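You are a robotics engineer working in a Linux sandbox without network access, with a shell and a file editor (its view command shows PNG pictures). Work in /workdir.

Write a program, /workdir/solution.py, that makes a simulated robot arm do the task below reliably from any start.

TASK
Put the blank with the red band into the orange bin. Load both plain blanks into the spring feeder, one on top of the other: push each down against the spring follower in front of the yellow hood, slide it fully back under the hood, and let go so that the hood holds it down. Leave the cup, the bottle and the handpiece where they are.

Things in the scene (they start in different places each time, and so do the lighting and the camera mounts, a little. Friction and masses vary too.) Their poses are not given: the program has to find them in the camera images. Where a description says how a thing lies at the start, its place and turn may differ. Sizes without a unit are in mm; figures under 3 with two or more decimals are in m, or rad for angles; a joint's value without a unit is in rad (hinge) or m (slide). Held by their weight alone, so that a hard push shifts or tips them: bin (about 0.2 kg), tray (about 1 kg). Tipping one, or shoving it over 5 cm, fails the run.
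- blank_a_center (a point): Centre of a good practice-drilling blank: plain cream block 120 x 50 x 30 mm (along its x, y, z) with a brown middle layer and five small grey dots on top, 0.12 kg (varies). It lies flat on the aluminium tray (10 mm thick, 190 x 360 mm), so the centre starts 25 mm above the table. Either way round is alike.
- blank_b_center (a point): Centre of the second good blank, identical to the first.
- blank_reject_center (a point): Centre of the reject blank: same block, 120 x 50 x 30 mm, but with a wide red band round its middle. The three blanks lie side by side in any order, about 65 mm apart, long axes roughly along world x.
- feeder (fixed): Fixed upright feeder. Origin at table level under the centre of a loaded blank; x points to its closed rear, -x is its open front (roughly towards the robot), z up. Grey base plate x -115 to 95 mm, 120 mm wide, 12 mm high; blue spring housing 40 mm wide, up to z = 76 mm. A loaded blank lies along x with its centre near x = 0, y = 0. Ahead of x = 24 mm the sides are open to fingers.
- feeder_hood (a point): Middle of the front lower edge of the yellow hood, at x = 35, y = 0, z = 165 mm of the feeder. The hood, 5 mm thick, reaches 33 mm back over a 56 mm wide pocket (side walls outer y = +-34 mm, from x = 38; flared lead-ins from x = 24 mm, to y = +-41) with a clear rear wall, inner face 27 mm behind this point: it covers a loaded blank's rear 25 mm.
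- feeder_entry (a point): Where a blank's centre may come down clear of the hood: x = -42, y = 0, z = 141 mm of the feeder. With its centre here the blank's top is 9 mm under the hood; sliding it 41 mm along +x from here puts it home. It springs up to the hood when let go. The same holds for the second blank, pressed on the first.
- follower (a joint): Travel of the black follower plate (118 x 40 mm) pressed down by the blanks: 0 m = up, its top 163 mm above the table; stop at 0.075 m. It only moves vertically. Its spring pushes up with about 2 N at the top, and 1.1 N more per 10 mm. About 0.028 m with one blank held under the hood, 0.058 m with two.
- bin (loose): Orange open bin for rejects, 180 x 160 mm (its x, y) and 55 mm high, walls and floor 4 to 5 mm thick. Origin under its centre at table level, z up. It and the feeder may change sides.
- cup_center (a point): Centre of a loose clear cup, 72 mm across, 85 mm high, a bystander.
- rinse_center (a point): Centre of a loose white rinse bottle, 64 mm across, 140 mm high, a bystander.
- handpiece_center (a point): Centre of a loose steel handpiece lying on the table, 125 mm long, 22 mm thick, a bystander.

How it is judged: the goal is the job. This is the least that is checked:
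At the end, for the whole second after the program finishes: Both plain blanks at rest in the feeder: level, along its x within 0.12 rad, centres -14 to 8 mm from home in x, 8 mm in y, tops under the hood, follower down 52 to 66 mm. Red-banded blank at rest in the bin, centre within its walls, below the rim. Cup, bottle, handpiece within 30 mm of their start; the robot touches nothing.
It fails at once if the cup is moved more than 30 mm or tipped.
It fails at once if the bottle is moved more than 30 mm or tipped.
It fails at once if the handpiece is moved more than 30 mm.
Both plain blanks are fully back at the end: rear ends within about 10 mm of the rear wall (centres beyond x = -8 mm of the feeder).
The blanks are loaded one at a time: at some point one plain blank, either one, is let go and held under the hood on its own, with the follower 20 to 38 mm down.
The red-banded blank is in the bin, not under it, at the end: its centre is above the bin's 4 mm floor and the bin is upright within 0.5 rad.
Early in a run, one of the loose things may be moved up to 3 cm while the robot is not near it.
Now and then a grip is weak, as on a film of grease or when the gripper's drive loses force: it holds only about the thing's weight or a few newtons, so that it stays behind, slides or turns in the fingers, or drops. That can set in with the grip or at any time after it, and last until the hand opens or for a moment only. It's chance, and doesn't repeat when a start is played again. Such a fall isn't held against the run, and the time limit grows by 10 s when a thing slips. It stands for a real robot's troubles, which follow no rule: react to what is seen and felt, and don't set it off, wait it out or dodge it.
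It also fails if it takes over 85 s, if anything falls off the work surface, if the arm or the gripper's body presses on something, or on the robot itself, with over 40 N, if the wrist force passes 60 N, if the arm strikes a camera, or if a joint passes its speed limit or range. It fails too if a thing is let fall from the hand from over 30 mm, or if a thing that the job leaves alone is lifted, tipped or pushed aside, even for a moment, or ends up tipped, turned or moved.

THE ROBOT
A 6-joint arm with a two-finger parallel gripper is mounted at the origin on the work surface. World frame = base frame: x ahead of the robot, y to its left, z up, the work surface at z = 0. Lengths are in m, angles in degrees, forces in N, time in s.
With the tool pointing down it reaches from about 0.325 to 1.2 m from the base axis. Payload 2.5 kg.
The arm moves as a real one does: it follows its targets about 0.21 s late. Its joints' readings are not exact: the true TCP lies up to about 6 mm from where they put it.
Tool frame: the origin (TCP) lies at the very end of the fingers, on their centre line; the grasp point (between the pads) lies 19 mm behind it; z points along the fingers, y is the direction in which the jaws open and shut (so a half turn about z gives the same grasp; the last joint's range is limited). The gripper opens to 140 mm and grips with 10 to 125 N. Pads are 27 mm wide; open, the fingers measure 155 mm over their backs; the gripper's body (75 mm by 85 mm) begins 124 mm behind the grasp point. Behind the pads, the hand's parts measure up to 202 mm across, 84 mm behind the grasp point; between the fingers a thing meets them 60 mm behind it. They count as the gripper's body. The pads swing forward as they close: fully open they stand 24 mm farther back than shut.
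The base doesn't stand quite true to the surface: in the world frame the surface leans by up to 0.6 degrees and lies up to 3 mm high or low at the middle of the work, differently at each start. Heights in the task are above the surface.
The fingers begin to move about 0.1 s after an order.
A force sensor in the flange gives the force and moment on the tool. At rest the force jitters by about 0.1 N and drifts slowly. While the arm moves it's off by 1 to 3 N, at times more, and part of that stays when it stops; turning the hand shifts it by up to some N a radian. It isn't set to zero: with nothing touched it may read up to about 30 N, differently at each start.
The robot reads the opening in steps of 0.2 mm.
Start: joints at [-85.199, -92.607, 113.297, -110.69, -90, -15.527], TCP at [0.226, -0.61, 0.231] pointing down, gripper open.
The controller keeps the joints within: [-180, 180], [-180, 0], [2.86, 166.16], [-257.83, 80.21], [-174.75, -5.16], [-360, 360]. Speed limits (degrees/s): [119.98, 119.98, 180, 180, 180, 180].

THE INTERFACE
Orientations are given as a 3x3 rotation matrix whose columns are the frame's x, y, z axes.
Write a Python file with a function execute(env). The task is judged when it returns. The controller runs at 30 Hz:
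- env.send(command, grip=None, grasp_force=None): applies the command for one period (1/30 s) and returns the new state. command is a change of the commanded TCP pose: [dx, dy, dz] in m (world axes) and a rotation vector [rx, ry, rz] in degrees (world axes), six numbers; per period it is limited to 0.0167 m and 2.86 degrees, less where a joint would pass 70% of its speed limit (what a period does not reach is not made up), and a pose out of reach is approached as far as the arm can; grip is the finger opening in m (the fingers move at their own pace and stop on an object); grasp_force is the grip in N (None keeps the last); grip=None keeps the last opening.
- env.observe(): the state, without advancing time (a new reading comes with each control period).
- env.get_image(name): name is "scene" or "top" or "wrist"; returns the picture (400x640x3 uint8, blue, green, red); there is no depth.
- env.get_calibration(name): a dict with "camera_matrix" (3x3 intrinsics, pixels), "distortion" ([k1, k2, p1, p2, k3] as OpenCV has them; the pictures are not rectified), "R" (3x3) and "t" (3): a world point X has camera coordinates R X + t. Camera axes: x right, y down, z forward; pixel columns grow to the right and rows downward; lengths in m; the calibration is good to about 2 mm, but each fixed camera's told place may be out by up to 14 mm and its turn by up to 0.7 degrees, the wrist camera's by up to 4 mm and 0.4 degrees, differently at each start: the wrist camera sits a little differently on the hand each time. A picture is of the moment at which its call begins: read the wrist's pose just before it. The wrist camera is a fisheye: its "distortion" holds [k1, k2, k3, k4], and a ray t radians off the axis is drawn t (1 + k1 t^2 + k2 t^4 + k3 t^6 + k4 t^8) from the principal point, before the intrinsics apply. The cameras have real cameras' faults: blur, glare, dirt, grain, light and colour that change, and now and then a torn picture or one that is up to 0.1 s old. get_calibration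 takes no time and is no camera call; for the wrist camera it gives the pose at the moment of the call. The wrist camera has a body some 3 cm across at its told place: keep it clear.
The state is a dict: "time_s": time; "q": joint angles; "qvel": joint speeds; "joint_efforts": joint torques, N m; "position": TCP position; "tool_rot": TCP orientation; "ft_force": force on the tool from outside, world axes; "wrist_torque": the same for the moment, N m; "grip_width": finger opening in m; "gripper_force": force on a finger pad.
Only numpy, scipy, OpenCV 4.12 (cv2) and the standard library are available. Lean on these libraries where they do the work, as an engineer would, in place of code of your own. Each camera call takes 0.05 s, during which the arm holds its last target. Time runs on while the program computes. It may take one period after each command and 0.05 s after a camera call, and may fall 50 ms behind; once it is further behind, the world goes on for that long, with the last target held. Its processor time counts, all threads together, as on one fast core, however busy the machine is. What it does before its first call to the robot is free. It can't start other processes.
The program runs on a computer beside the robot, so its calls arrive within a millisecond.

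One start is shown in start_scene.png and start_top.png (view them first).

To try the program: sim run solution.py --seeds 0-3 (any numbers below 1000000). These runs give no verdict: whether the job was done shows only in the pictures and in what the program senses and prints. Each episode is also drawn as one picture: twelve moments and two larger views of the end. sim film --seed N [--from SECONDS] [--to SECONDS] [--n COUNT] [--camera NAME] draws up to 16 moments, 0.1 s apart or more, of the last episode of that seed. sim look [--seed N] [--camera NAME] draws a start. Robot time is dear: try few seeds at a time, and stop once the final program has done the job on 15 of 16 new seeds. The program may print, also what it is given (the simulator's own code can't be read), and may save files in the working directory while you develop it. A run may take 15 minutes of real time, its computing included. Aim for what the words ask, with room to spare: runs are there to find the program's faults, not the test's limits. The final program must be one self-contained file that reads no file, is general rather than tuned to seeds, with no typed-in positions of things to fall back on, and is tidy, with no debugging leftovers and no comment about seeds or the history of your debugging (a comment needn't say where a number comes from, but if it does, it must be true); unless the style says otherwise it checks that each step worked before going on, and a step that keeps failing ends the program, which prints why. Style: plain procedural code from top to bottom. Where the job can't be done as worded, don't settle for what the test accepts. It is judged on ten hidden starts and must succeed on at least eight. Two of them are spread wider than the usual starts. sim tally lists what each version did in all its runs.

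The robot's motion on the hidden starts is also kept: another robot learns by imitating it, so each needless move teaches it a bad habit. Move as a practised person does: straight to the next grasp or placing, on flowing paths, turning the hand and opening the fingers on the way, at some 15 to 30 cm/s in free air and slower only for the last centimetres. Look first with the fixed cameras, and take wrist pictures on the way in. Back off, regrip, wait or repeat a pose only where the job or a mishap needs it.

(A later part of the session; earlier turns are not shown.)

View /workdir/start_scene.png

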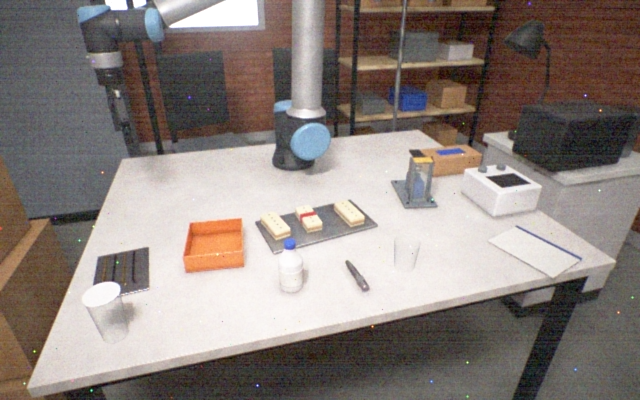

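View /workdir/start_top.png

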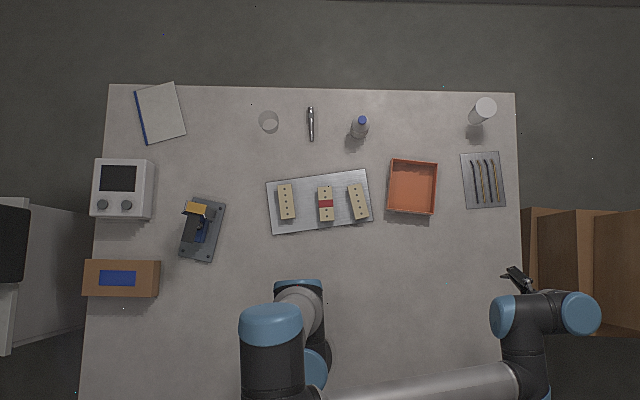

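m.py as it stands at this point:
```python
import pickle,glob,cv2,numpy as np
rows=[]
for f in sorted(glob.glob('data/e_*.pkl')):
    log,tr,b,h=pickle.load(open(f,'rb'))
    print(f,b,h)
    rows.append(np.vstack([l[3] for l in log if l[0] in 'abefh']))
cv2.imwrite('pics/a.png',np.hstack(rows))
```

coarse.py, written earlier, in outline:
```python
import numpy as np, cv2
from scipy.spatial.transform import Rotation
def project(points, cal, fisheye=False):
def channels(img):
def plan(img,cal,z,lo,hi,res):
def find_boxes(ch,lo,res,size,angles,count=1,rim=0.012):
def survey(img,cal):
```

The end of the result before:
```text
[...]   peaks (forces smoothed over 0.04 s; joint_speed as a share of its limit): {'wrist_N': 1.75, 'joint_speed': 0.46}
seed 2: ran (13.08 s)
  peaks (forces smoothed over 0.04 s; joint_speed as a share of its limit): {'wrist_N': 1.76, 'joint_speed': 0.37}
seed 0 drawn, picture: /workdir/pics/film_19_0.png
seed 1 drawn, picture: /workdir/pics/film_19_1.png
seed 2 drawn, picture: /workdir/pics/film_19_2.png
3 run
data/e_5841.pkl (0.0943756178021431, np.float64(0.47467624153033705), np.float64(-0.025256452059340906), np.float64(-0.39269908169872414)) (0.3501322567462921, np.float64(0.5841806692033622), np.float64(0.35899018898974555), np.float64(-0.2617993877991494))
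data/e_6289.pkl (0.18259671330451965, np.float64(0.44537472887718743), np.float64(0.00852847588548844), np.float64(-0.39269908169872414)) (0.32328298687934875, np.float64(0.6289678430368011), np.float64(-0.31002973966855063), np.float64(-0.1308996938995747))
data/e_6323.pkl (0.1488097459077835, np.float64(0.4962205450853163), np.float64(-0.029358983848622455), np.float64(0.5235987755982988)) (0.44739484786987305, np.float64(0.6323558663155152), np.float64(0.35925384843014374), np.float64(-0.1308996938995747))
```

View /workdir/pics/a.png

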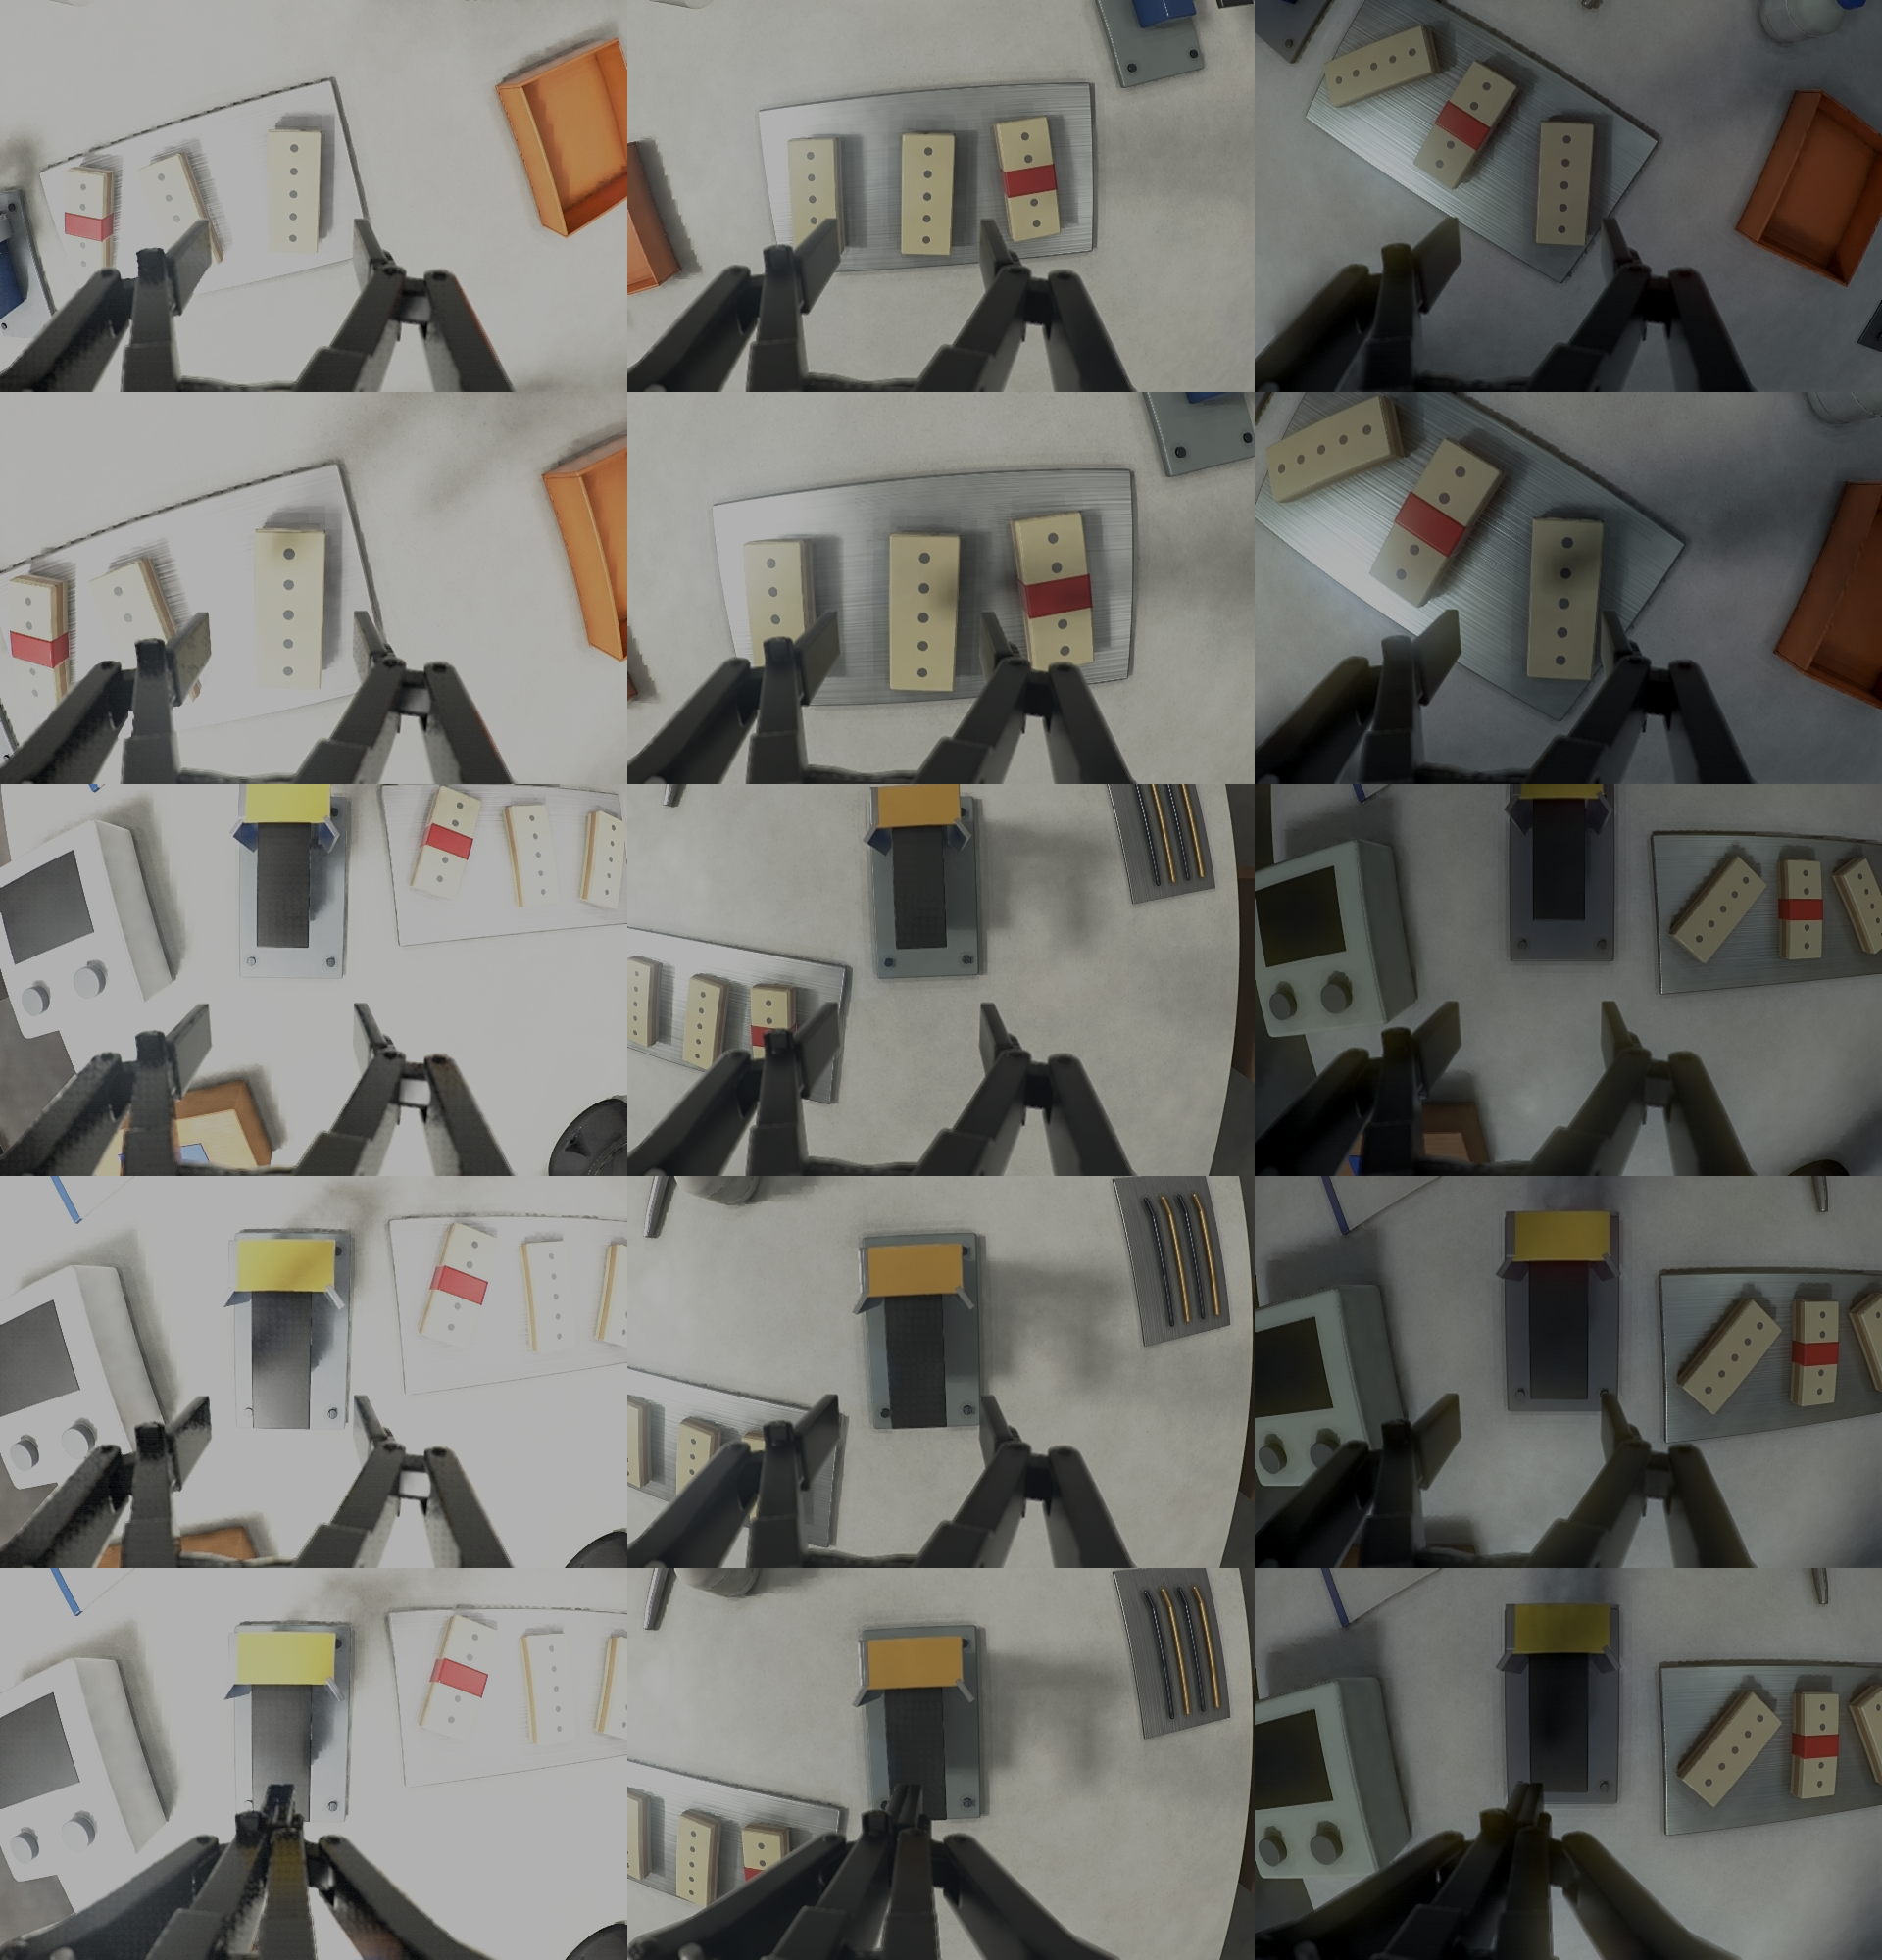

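```bash
cd /workdir; cat > m.py <<'E'
import pickle,glob,cv2,numpy as np
np.set_printoptions(precision=4,suppress=True,linewidth=200)
rows=[]
for f in sorted(glob.glob('data/e_*.pkl')):
    log,tr,b,h=pickle.load(open(f,'rb'))
    L={l[0]:l for l in log}
    rows.append(np.vstack([cv2.resize(L[k][3][y:y+hh,210:370],None,fx=4,fy=4,interpolation=cv2.INTER_CUBIC) for k,y,hh in (('f',30,130),('c',120,220))]))
    for l in log:
        if len(l[0])==1: print(l[0],l[1]['position'],l[1]['ft_force'],l[1]['grip_width'])
cv2.imwrite('pics/a.png',np.hstack(rows))
for c,s in tr[:200:4]: print(round(s['time_s'],2),c,s['position']-c[:3],s['ft_force'],s['grip_width'])
for c,s in tr[-60::2]: print(round(s['time_s'],2),s['ft_force'],s['grip_width'],s['gripper_force'])
E
python3 m.py
```

View /workdir/pics/a.png

```text
a [ 0.4746 -0.0254  0.2   ] [  0.6953  10.6393 -20.1912] 0.08010400000000001
b [ 0.4746 -0.0252  0.1005] [  0.9507  10.9376 -20.5605] 0.08010400000000001
c [ 0.4746 -0.0252  0.0604] [  0.6947  11.0874 -20.3969] 0.08010400000000001
d [ 0.4748 -0.0253  0.2491] [  1.0652  11.8611 -20.85  ] 0.08010400000000001
e [0.4379 0.3975 0.25  ] [ -0.0162   9.9163 -20.9199] 0.08010400000000001
f [0.4934 0.3833 0.2103] [ -0.3262   9.6675 -20.4488] 0.08010400000000001
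g [0.4939 0.3832 0.21  ] [ -0.2337   9.7268 -19.9618] 0.050096
h [0.4939 0.3832 0.21  ] [ -0.0905   9.8255 -20.224 ] 0.0
a [0.4453 0.0083 0.2   ] [  0.3456  -3.9931 -17.0702] 0.08010400000000001
b [0.4453 0.0085 0.1006] [  0.2671  -2.0471 -16.9697] 0.08010400000000001
c [0.4453 0.0085 0.0604] [ -0.7069  -3.0994 -17.2189] 0.08010400000000001
d [0.4455 0.0085 0.2491] [  0.0049  -3.3589 -18.0854] 0.08010400000000001
e [ 0.4787 -0.2898  0.25  ] [ -0.4248  -3.3356 -17.7928] 0.08010400000000001
f [ 0.5358 -0.2977  0.2103] [ -0.7101  -2.6782 -17.1125] 0.08010400000000001
g [ 0.5363 -0.2978  0.21  ] [ -0.7844  -2.5773 -17.7951] 0.050096
h [ 0.5363 -0.2978  0.21  ] [ -0.7916  -3.1723 -17.6775] 0.0
a [ 0.4961 -0.0295  0.2   ] [ 1.9591 -4.7254 -5.1664] 0.08010400000000001
b [ 0.4962 -0.0293  0.1006] [ 2.3056 -4.624  -5.1152] 0.08010400000000001
c [ 0.4962 -0.0293  0.0604] [ 2.004  -4.6443 -4.788 ] 0.08010400000000001
d [ 0.4964 -0.0294  0.2491] [ 2.0148 -4.3535 -4.9696] 0.08010400000000001
e [0.4822 0.3784 0.25  ] [ 3.4161 -7.0142 -5.259 ] 0.08010400000000001
f [0.5392 0.3715 0.2103] [ 3.9069 -6.5815 -4.5259] 0.08010400000000001
g [0.5397 0.3715 0.21  ] [ 3.0041 -6.9141 -4.8231] 0.050096
h [0.5397 0.3715 0.21  ] [ 3.28   -6.9319 -5.0194] 0.0
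0.08 [ 0.2259 -0.6092  0.2312 -1.2151] [-0.0001 -0.0003  0.    ] [  1.5109 -11.8263  -5.3886] 0.14012
0.22 [ 0.2293 -0.6021  0.2308 -1.1938] [-0.0032 -0.0068  0.0004] [  1.524  -12.3506  -5.8239] 0.125984
0.35 [ 0.2366 -0.5865  0.23   -1.1469] [-0.0082 -0.0177  0.0009] [  1.9111 -12.1826  -5.2822] 0.092752
0.53 [ 0.2474 -0.5633  0.2287 -1.0773] [-0.0116 -0.0251  0.0014] [  0.7573 -11.6786  -4.7465] 0.08010400000000001
0.67 [ 0.2612 -0.5336  0.2271 -0.9884] [-0.0174 -0.0378  0.0021] [  1.5517 -11.9592  -6.2232] 0.08010400000000001
0.85 [ 0.2775 -0.4985  0.2252 -0.8832] [-0.0167 -0.0368  0.0022] [  2.7177 -10.3401  -5.3071] 0.08010400000000001
0.98 [ 0.2959 -0.4591  0.2231 -0.765 ] [-0.0228 -0.0502  0.003 ] [  2.6506 -12.0005  -5.0413] 0.08010400000000001
1.12 [ 0.3158 -0.4164  0.2208 -0.6369] [-0.0268 -0.0595  0.0035] [  2.4489 -11.0287  -5.7261] 0.08010400000000001
1.3 [ 0.3368 -0.3714  0.2184 -0.502 ] [-0.024  -0.0539  0.0033] [ 2.6344 -9.9441 -3.6058] 0.08010400000000001
1.43 [ 0.3583 -0.3252  0.2159 -0.3636] [-0.0285 -0.064   0.0038] [ 5.0238 -8.5181 -6.6495] 0.08010400000000001
1.62 [ 0.3799 -0.279   0.2134 -0.2248] [-0.0222 -0.0517  0.003 ] [ 4.1394 -4.2947 -6.1829] 0.08010400000000001
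1.75 [ 0.401  -0.2336  0.211  -0.0887] [-0.0268 -0.0608  0.0035] [ 2.8075 -8.2199 -6.0371] 0.08010400000000001
1.88 [ 0.4213 -0.1902  0.2087  0.0414] [-0.028  -0.0641  0.0036] [ 3.2066 -6.6962 -3.695 ] 0.08010400000000001
2.07 [ 0.4401 -0.1498  0.2065  0.1624] [-0.0221 -0.0508  0.0027] [ 2.9617 -6.6546 -5.7323] 0.08010400000000001
2.2 [ 0.457  -0.1136  0.2045  0.2711] [-0.0234 -0.0534  0.0029] [ 4.3164 -5.7598 -6.3969] 0.08010400000000001
2.38 [ 0.4715 -0.0825  0.2029  0.3644] [-0.016  -0.0372  0.002 ] [ 4.1221 -2.7803 -5.2921] 0.08010400000000001
2.52 [ 0.4831 -0.0576  0.2015  0.4391] [-0.0161 -0.0364  0.002 ] [ 2.767  -5.053  -4.0226] 0.08010400000000001
2.65 [ 0.4913 -0.0399  0.2006  0.492 ] [-0.0134 -0.0302  0.0017] [ 3.1703 -4.3317 -4.5406] 0.08010400000000001
2.83 [ 0.4957 -0.0306  0.2001  0.52  ] [-0.0066 -0.015   0.0008] [ 2.4356 -3.688  -5.1928] 0.08010400000000001
2.97 [ 0.4962 -0.0294  0.2     0.5236] [-0.0028 -0.0064  0.0004] [ 1.9917 -3.8513 -4.935 ] 0.08010400000000001
3.15 [ 0.4962 -0.0294  0.2     0.5236] [-0.0006 -0.0012  0.0001] [ 2.6942 -3.6642 -5.3381] 0.08010400000000001
3.28 [ 0.4962 -0.0294  0.2     0.5236] [-0.0002 -0.0003  0.    ] [ 2.5232 -4.1162 -5.3738] 0.08010400000000001
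3.47 [ 0.4962 -0.0294  0.1975  0.5236] [-0.     -0.0001  0.0025] [ 2.1633 -4.2859 -4.9702] 0.08010400000000001
3.6 [ 0.4962 -0.0294  0.1802  0.5236] [ 0.0002 -0.0001  0.0175] [ 2.7493 -4.2928 -5.0549] 0.08010400000000001
3.73 [ 0.4962 -0.0294  0.1536  0.5236] [ 0.0004 -0.0002  0.0323] [ 2.6917 -3.924  -4.5984] 0.08010400000000001
3.87 [ 0.4962 -0.0294  0.1259  0.5236] [ 0.0006 -0.0003  0.0386] [ 1.7985 -3.9541 -5.3017] 0.08010400000000001
4.0 [ 0.4962 -0.0294  0.1055  0.5236] [ 0.0006 -0.0002  0.0334] [ 2.1904 -3.5419 -6.376 ] 0.08010400000000001
4.13 [ 0.4962 -0.0294  0.1     0.5236] [ 0.0002 -0.0001  0.0169] [ 2.5379 -4.467  -6.0928] 0.08010400000000001
4.27 [ 0.4962 -0.0294  0.1     0.5236] [-0.0001  0.      0.0053] [ 2.3055 -4.1635 -5.59  ] 0.08010400000000001
4.4 [ 0.4962 -0.0294  0.1     0.5236] [-0.0001  0.      0.0015] [ 1.741  -4.1504 -5.5154] 0.08010400000000001
4.58 [ 0.4962 -0.0294  0.0995  0.5236] [-0.      0.      0.0008] [ 2.1765 -4.4221 -5.4019] 0.08010400000000001
4.72 [ 0.4962 -0.0294  0.0896  0.5236] [ 0.0001 -0.      0.0096] [ 2.1289 -4.0301 -4.9568] 0.08010400000000001
4.85 [ 0.4962 -0.0294  0.0741  0.5236] [ 0.0003 -0.0001  0.0187] [ 2.9853 -4.7123 -3.8057] 0.08010400000000001
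4.98 [ 0.4962 -0.0294  0.0619  0.5236] [ 0.0002 -0.0001  0.0186] [ 1.4689 -5.5008 -4.2139] 0.08010400000000001
5.12 [ 0.4962 -0.0294  0.06    0.5236] [ 0.     -0.      0.0085] [ 2.638  -3.8629 -5.1679] 0.08010400000000001
5.25 [ 0.4962 -0.0294  0.06    0.5236] [-0.0001  0.      0.0026] [ 2.0685 -3.5072 -5.8642] 0.08010400000000001
5.38 [ 0.4962 -0.0294  0.06    0.5236] [-0.0001  0.      0.0007] [ 2.1746 -4.1295 -4.7807] 0.08010400000000001
5.57 [ 0.4962 -0.0294  0.0637  0.5236] [-0.      0.     -0.0036] [ 2.347  -4.1303 -4.5234] 0.08010400000000001
5.7 [ 0.4962 -0.0294  0.0897  0.5236] [-0.0003  0.0001 -0.0263] [ 1.8941 -4.7132 -6.9176] 0.08010400000000001
5.83 [ 0.4962 -0.0294  0.1315  0.5236] [-0.0002  0.     -0.0506] [ 2.546  -3.8541 -6.8357] 0.08010400000000001
5.97 [ 0.4962 -0.0294  0.1785  0.5236] [ 0.0006 -0.0003 -0.0644] [ 0.9162 -4.355  -6.6996] 0.08010400000000001
6.1 [ 0.4962 -0.0294  0.2203  0.5236] [ 0.0014 -0.0006 -0.0639] [ 1.6882 -3.6823 -6.0334] 0.08010400000000001
6.23 [ 0.4962 -0.0294  0.2463  0.5236] [ 0.0017 -0.0007 -0.0478] [ 2.1737 -3.0266 -4.4279] 0.08010400000000001
6.37 [ 0.4962 -0.0294  0.25    0.5236] [ 0.0013 -0.0006 -0.0201] [ 2.2178 -4.4916 -4.7546] 0.08010400000000001
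6.5 [ 0.4962 -0.0294  0.25    0.5236] [ 0.0007 -0.0003 -0.006 ] [ 2.8733 -4.8815 -4.7244] 0.08010400000000001
6.63 [ 0.4962 -0.0294  0.25    0.5236] [ 0.0002 -0.0001 -0.0017] [ 3.019  -4.0057 -5.1534] 0.08010400000000001
6.82 [ 0.4961 -0.027   0.25    0.5198] [ 0.0002 -0.0024 -0.0003] [ 2.5619 -3.9733 -5.4733] 0.08010400000000001
6.95 [ 0.4955 -0.0095  0.25    0.4918] [ 0.0006 -0.0175 -0.0001] [ 2.0686 -4.7531 -4.8328] 0.08010400000000001
7.08 [0.4944 0.0222 0.25   0.441 ] [ 0.0015 -0.0371 -0.    ] [ 2.1573 -5.6623 -4.9572] 0.08010400000000001
7.22 [0.493  0.0646 0.25   0.373 ] [ 0.0024 -0.0546 -0.    ] [ 3.1345 -5.1588 -5.9387] 0.08010400000000001
9.67 [ 4.0477 -6.7525 -4.8593] 0.08010400000000001 0.0
9.78 [ 3.5405 -6.8321 -4.6319] 0.08010400000000001 0.0
9.85 [ 2.9864 -6.7494 -4.5242] 0.08010400000000001 0.0
9.92 [ 2.982  -6.9879 -4.9667] 0.065968 0.0
9.98 [ 3.0966 -6.5963 -4.8489] 0.051088 0.0
10.05 [ 3.0061 -6.6055 -4.5785] 0.050096 0.0
10.12 [ 3.0509 -6.9269 -5.1085] 0.050096 0.0
10.18 [ 3.1446 -6.7079 -4.7008] 0.050096 0.0
10.25 [ 3.1508 -7.0404 -4.8687] 0.050096 0.0
10.32 [ 3.1767 -6.9861 -4.7333] 0.050096 0.0
10.38 [ 3.271  -6.9474 -4.7844] 0.050096 0.0
10.45 [ 3.236  -6.6524 -4.7083] 0.050096 0.0
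10.52 [ 3.1819 -7.0218 -4.5057] 0.050096 0.0
10.58 [ 3.2667 -7.0912 -4.6979] 0.050096 0.0
10.65 [ 3.1473 -6.8183 -4.5316] 0.050096 0.0
10.72 [ 3.0041 -6.9141 -4.8231] 0.050096 0.0
10.83 [ 3.3374 -7.2073 -5.0778] 0.050096 0.0
10.9 [ 3.343  -6.9685 -4.6671] 0.044144 0.0
10.97 [ 3.2386 -6.8531 -4.7998] 0.027776000000000002 0.0
11.03 [ 3.3557 -6.69   -4.6858] 0.010912 0.0
11.1 [ 3.3021 -6.9558 -4.6457] 0.000248 0.0
11.17 [ 3.5953 -7.1744 -4.7415] 0.0 0.0
11.23 [ 3.2044 -7.1259 -4.7245] 0.0 0.0
11.3 [ 3.2087 -6.865  -4.9854] 0.0 0.0
11.37 [ 3.3497 -6.9314 -4.8647] 0.0 0.0
11.43 [ 2.9833 -6.7409 -4.7969] 0.0 0.0
11.5 [ 3.2902 -6.8843 -4.9035] 0.0 0.0
11.57 [ 3.2287 -6.9996 -5.2078] 0.0 0.0
11.63 [ 3.2947 -6.8187 -4.6484] 0.0 0.0
11.7 [ 3.2232 -7.1641 -4.7181] 0.0 0.0
```

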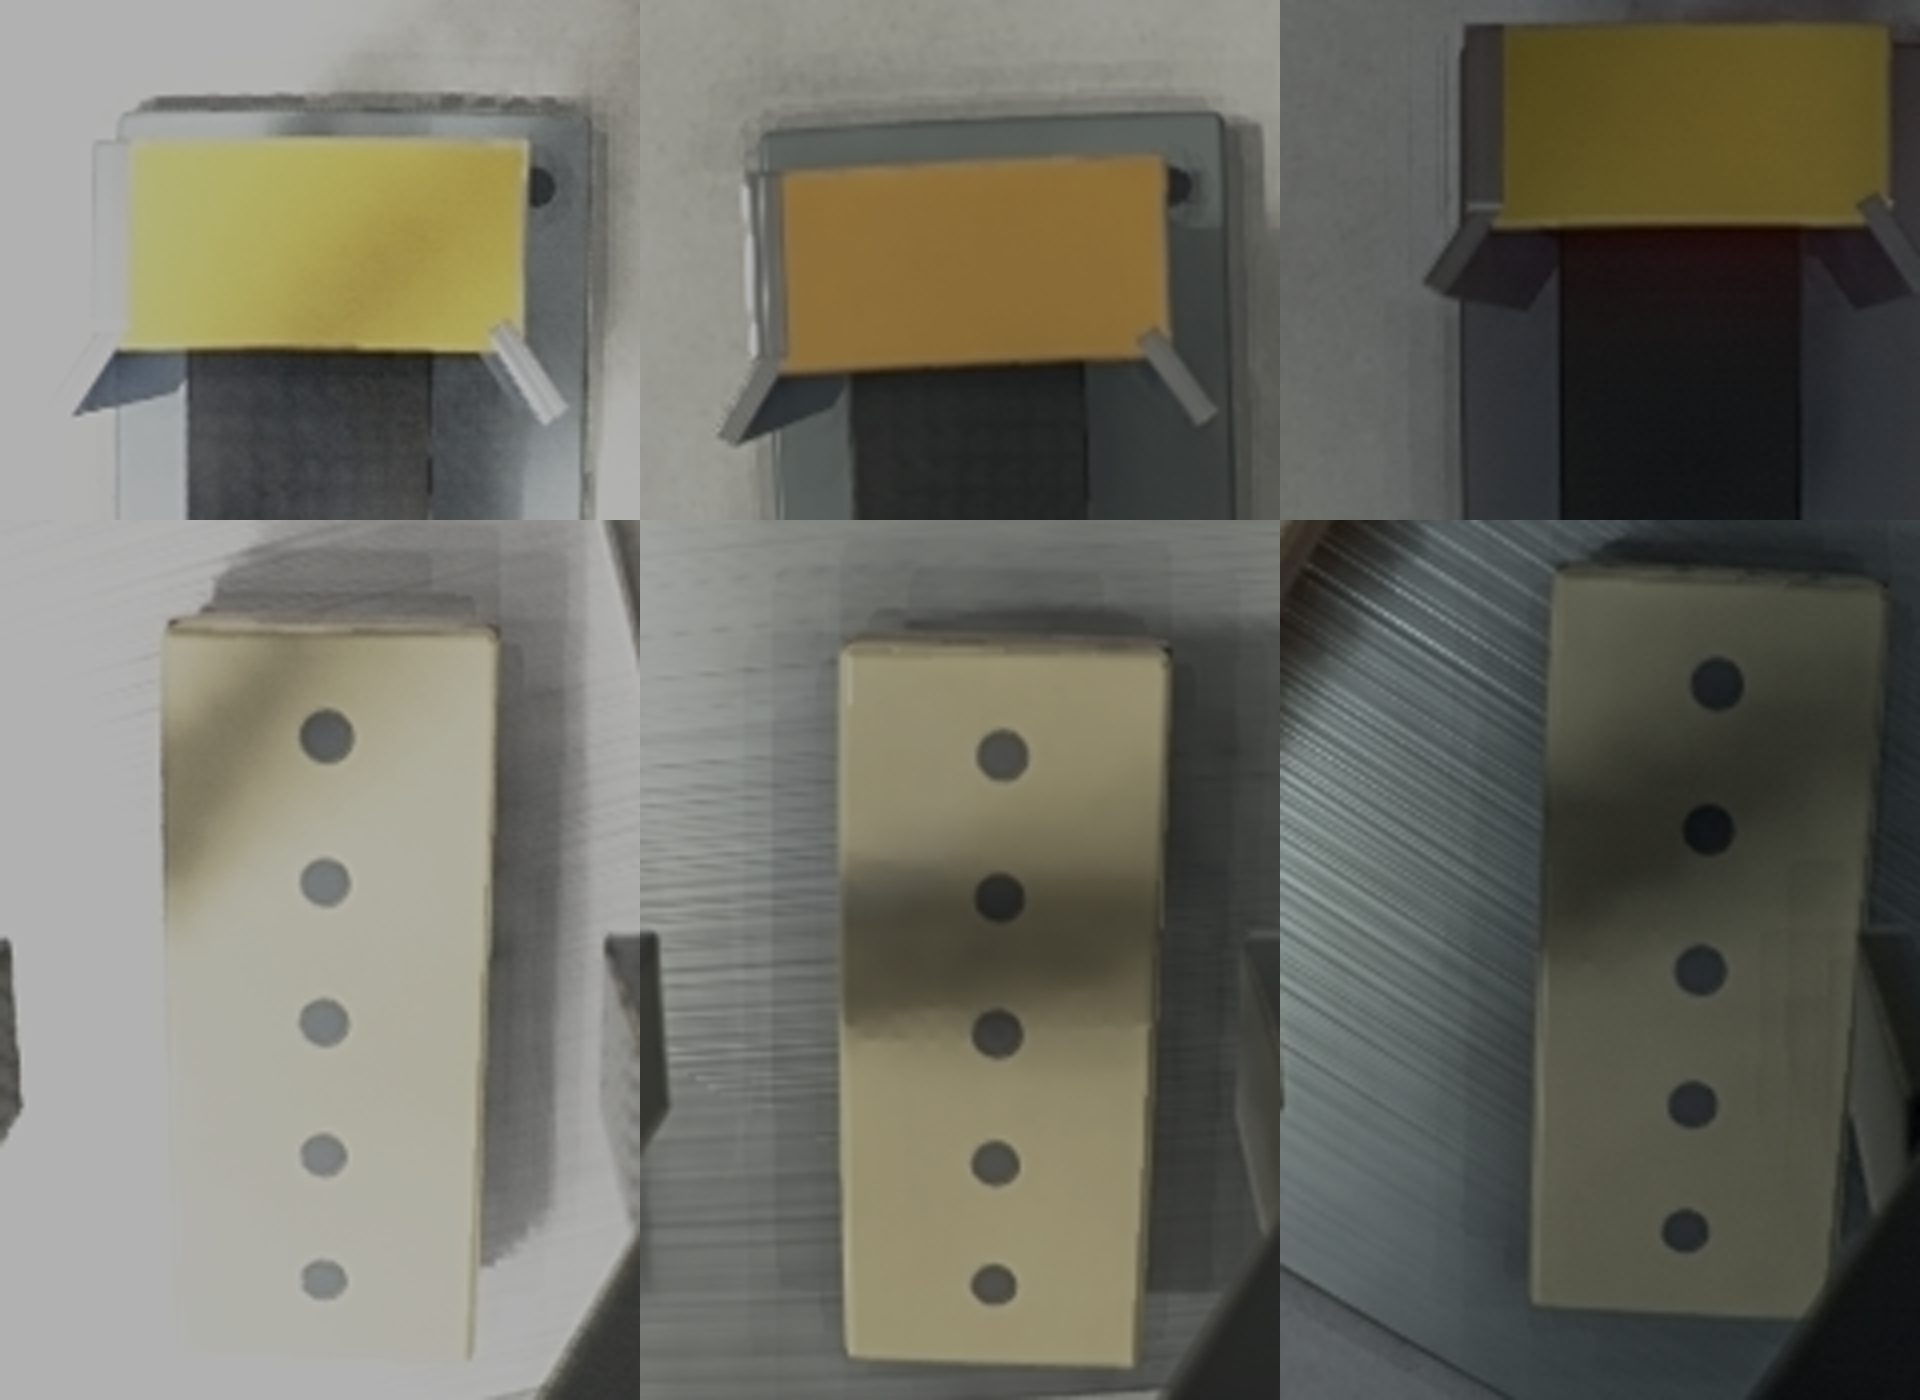

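```bash
cd /workdir; cat > m.py <<'E'
import pickle,glob,cv2,numpy as np
from coarse import *
from scipy.optimize import least_squares
np.set_printoptions(precision=4,suppress=True,linewidth=200)
def blobs(img,r):
    s=r/1.414
    g=cv2.GaussianBlur(np.log(img[...,1:].mean(2).astype(np.float32)+12),(0,0),s)
    xx=cv2.Sobel(g,-1,2,0,ksize=1);yy=cv2.Sobel(g,-1,0,2,ksize=1);xy=cv2.Sobel(g,-1,1,1)/4
    e=((xx+yy)/2-np.sqrt((xx-yy)**2/4+xy**2))*s*s
    ys,xs=np.nonzero((e==cv2.dilate(e,np.ones((7,7))))&(e>.025))
    L=xx+yy;o=[]
    for x,y in zip(xs,ys):
        if 2<x<637 and 2<y<397:
            o.append((x+(L[y,x-1]-L[y,x+1])/(2*(L[y,x-1]+L[y,x+1]-2*L[y,x])),y+(L[y-1,x]-L[y+1,x])/(2*(L[y-1,x]+L[y+1,x]-2*L[y,x])),e[y,x]))
    return np.array(o)
def back(uv,c,z):
    n=cv2.fisheye.undistortPoints(np.array(uv,float)[None],c['camera_matrix'],c['distortion'])[0]
    d=np.c_[n,np.ones(len(n))]@c['R'];o=-c['R'].T@c['t']
    return o+d*((z-o[2])/d[:,2])[:,None]
out=[]
for f in sorted(glob.glob('data/e_*.pkl')):
    log,tr,b,h=pickle.load(open(f,'rb'))
    L={l[0]:l for l in log};obs=[]
    for k in 'abcd':
        _,s,c,im=L[k]
        B=blobs(im,419*.004/(s['position'][2]+.19));P=back(B[:,:2],c,.04)
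        q=(P[:,:2]-b[1:3])@np.array([[np.cos(b[3]),-np.sin(b[3])],[np.sin(b[3]),np.cos(b[3])]])
        m=(abs(q[:,0])<.075)&(abs(q[:,1]-np.median(q[np.argsort(np.hypot(*q.T))[:3],1]))<.008)
        i=np.where(m)[0];i=i[np.argsort(q[i,0])]
        print(k,len(B),np.diff(q[i,0]),B[i,2])
        if len(i)==5: obs.append((c,B[i,:2]))
    def res(p):
        X=p[:3]+np.outer(np.arange(-2,3)*p[4],[np.cos(p[3]),np.sin(p[3]),p[5]])
        return np.concatenate([(project(X,c)-u).ravel() for c,u in obs])
    r=least_squares(res,[b[1],b[2],.04,b[3],.022,0]);print(r.x,r.fun.std())
    # feeder plan view
    _,s,c,im=L['f'];row=[]
    for z in (.17,):
        p=plan(im,c,z+r.x[2]-.04,(h[1]-.13,h[2]-.07),(h[1]+.06,h[2]+.07),.00025);row.append(p)
    _,s,c,im=L['h'];im=im.copy()
    T=s['position'];R=s['tool_rot']
    for u in project([T+R[:,0]*.0135,T-R[:,0]*.0135],c): cv2.circle(im,tuple(np.int32(u+.5)),1,(0,0,255),-1)
    row.append(cv2.resize(im[190:300,220:372],row[0].shape[1::-1]))
    out.append(np.hstack(row))
cv2.imwrite('pics/a.png',np.vstack(out))
E
python3 m.py
```

View /workdir/pics/a.png

```text
a 117 [0.0221 0.0221 0.0221 0.022 ] [0.1157 0.1093 0.1201 0.1265 0.1365]
b 76 [0.0222 0.0222 0.0222 0.0222] [0.0924 0.1008 0.1213 0.1226 0.1723]
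c 68 [0.0223 0.0222 0.0222 0.0222] [0.0858 0.0972 0.1143 0.1213 0.1747]
d 137 [0.0221 0.022  0.0221 0.022 ] [0.1139 0.1053 0.1171 0.1231 0.1284]
[ 0.4632 -0.0203  0.0358 -0.4149  0.0223 -0.0319] 0.6308322294053259
a 94 [0.0218 0.0218 0.0218 0.0218 0.0188] [0.1862 0.1898 0.1934 0.1853 0.1856 0.0353]
b 72 [0.0218 0.0217 0.0217 0.0217] [0.1836 0.1882 0.1957 0.185  0.1923]
c 61 [0.0217 0.0218 0.0215 0.0219] [0.1809 0.1859 0.173  0.1907 0.1877]
d 109 [0.0218 0.0219 0.0218 0.0218] [0.1893 0.1891 0.1874 0.1833 0.1808]
[ 0.4293  0.0093  0.0343 -0.4217  0.0221 -0.0103] 0.12742857179529513
a 126 [0.022  0.0219 0.0218 0.0219] [0.1965 0.1926 0.1858 0.1894 0.1932]
b 90 [0.0219 0.0219 0.0219 0.0217 0.0192] [0.1971 0.2039 0.1916 0.2326 0.2066 0.0269]
c 72 [0.0219 0.022  0.022  0.0217] [0.1991 0.2056 0.1844 0.2288 0.2083]
d 140 [0.022  0.0219 0.022  0.0218] [0.192  0.1856 0.1834 0.1873 0.1907]
[ 0.5011 -0.044   0.0396  0.4658  0.0219 -0.0151] 0.42319389033102367
Traceback (most recent call last):
  File "/workdir/m.py", line 45, in <module>
    cv2.imwrite('pics/a.png',np.vstack(out))
                             ~~~~~~~~~^^^^^
ValueError: all the input array dimensions except for the concatenation axis must match exactly, but along dimension 1, the array at index 0 has size 1536 and the array at index 2 has size 1520
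```

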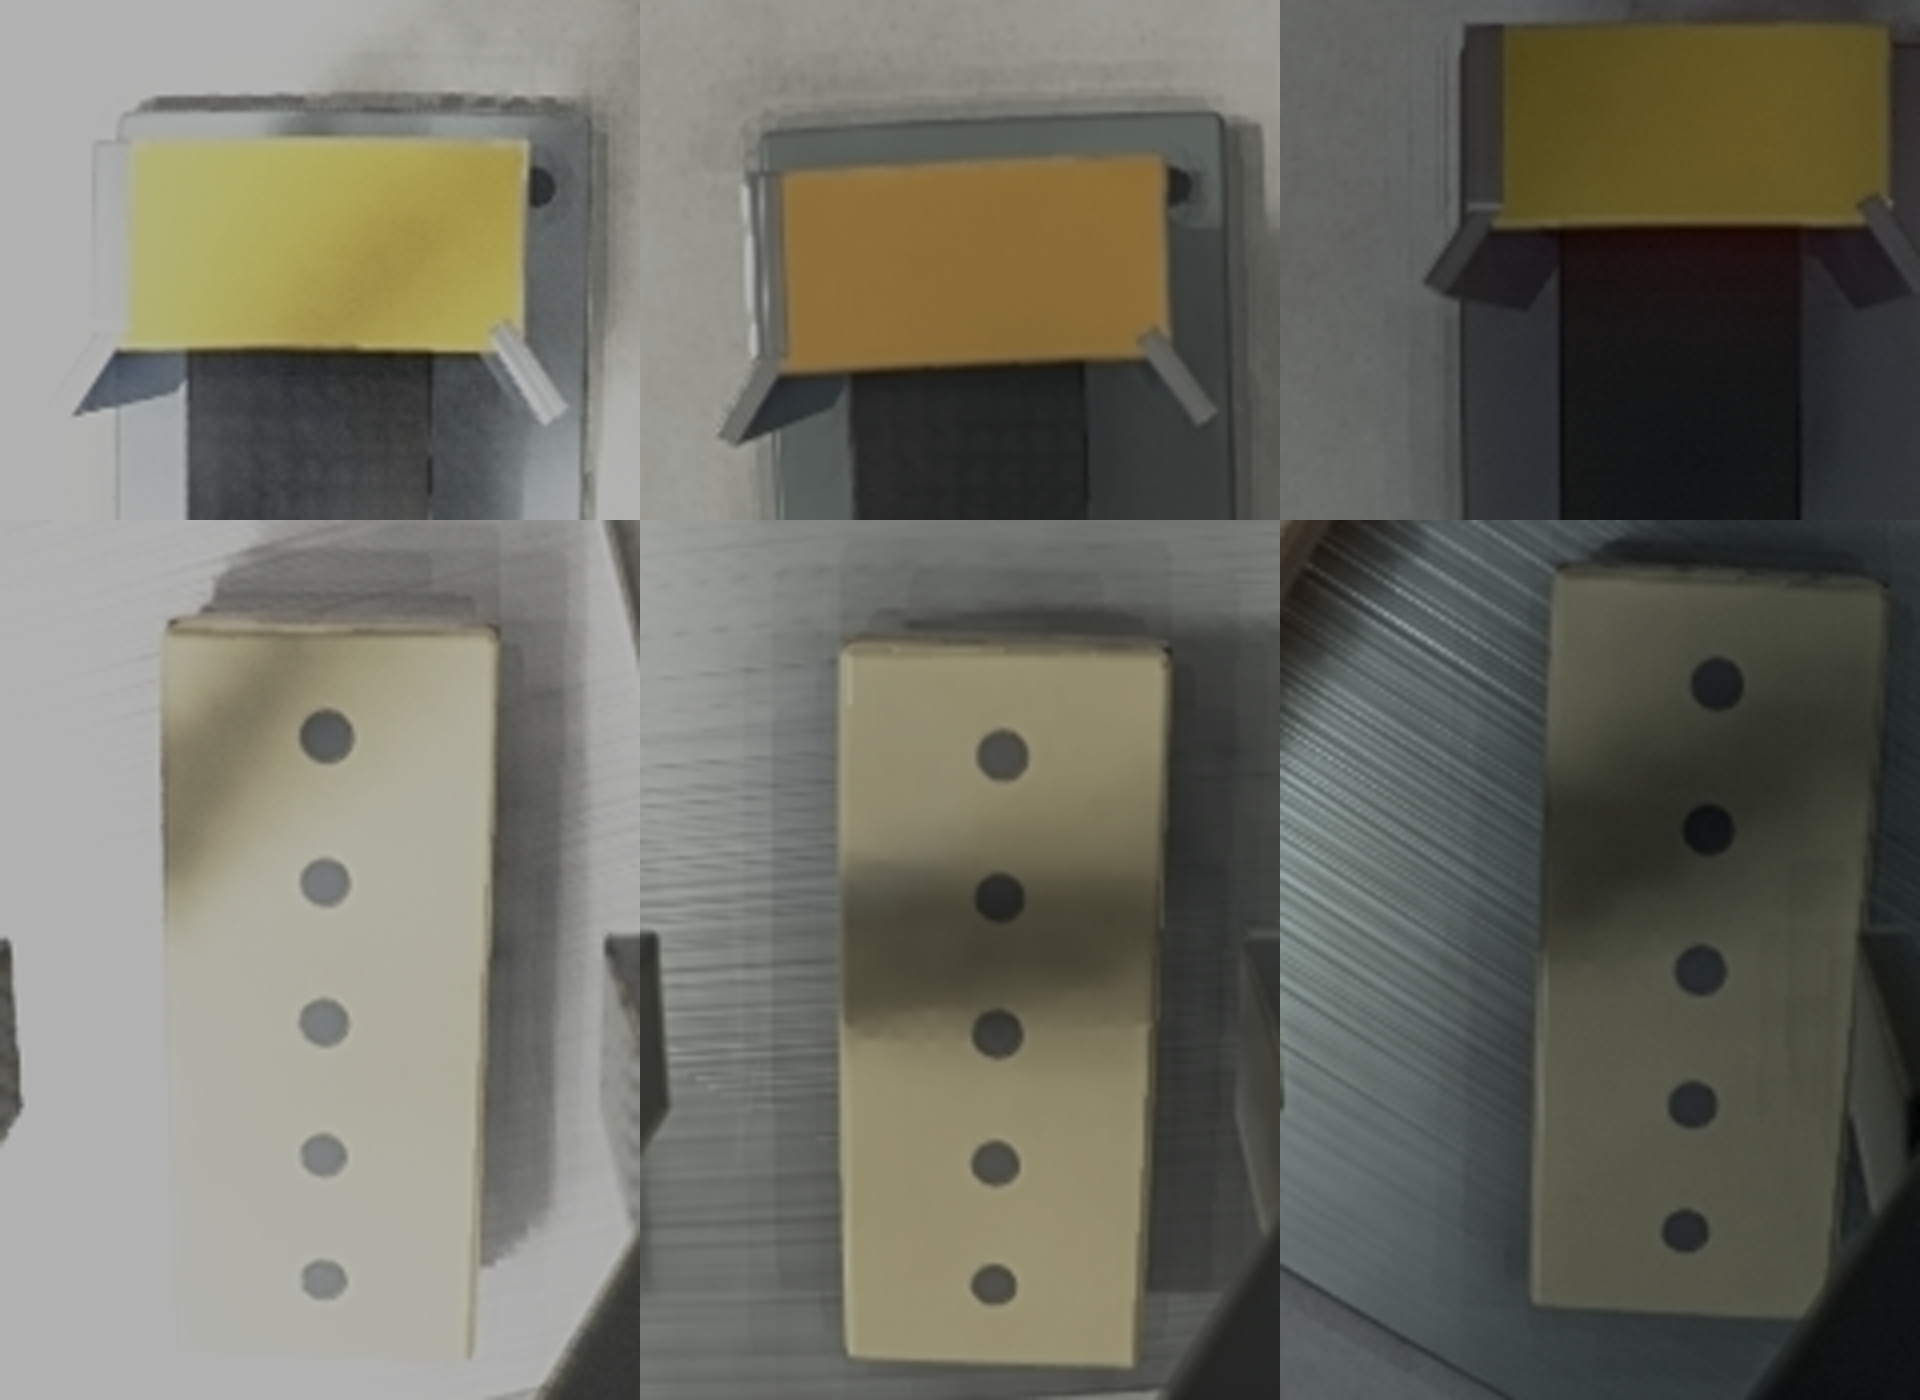

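```bash
cd /workdir; sed -i 's/out.append(np.hstack(row))/out.append(np.hstack(row)[:560,:1500])/' m.py; python3 m.py >/dev/null
```

View /workdir/pics/a.png

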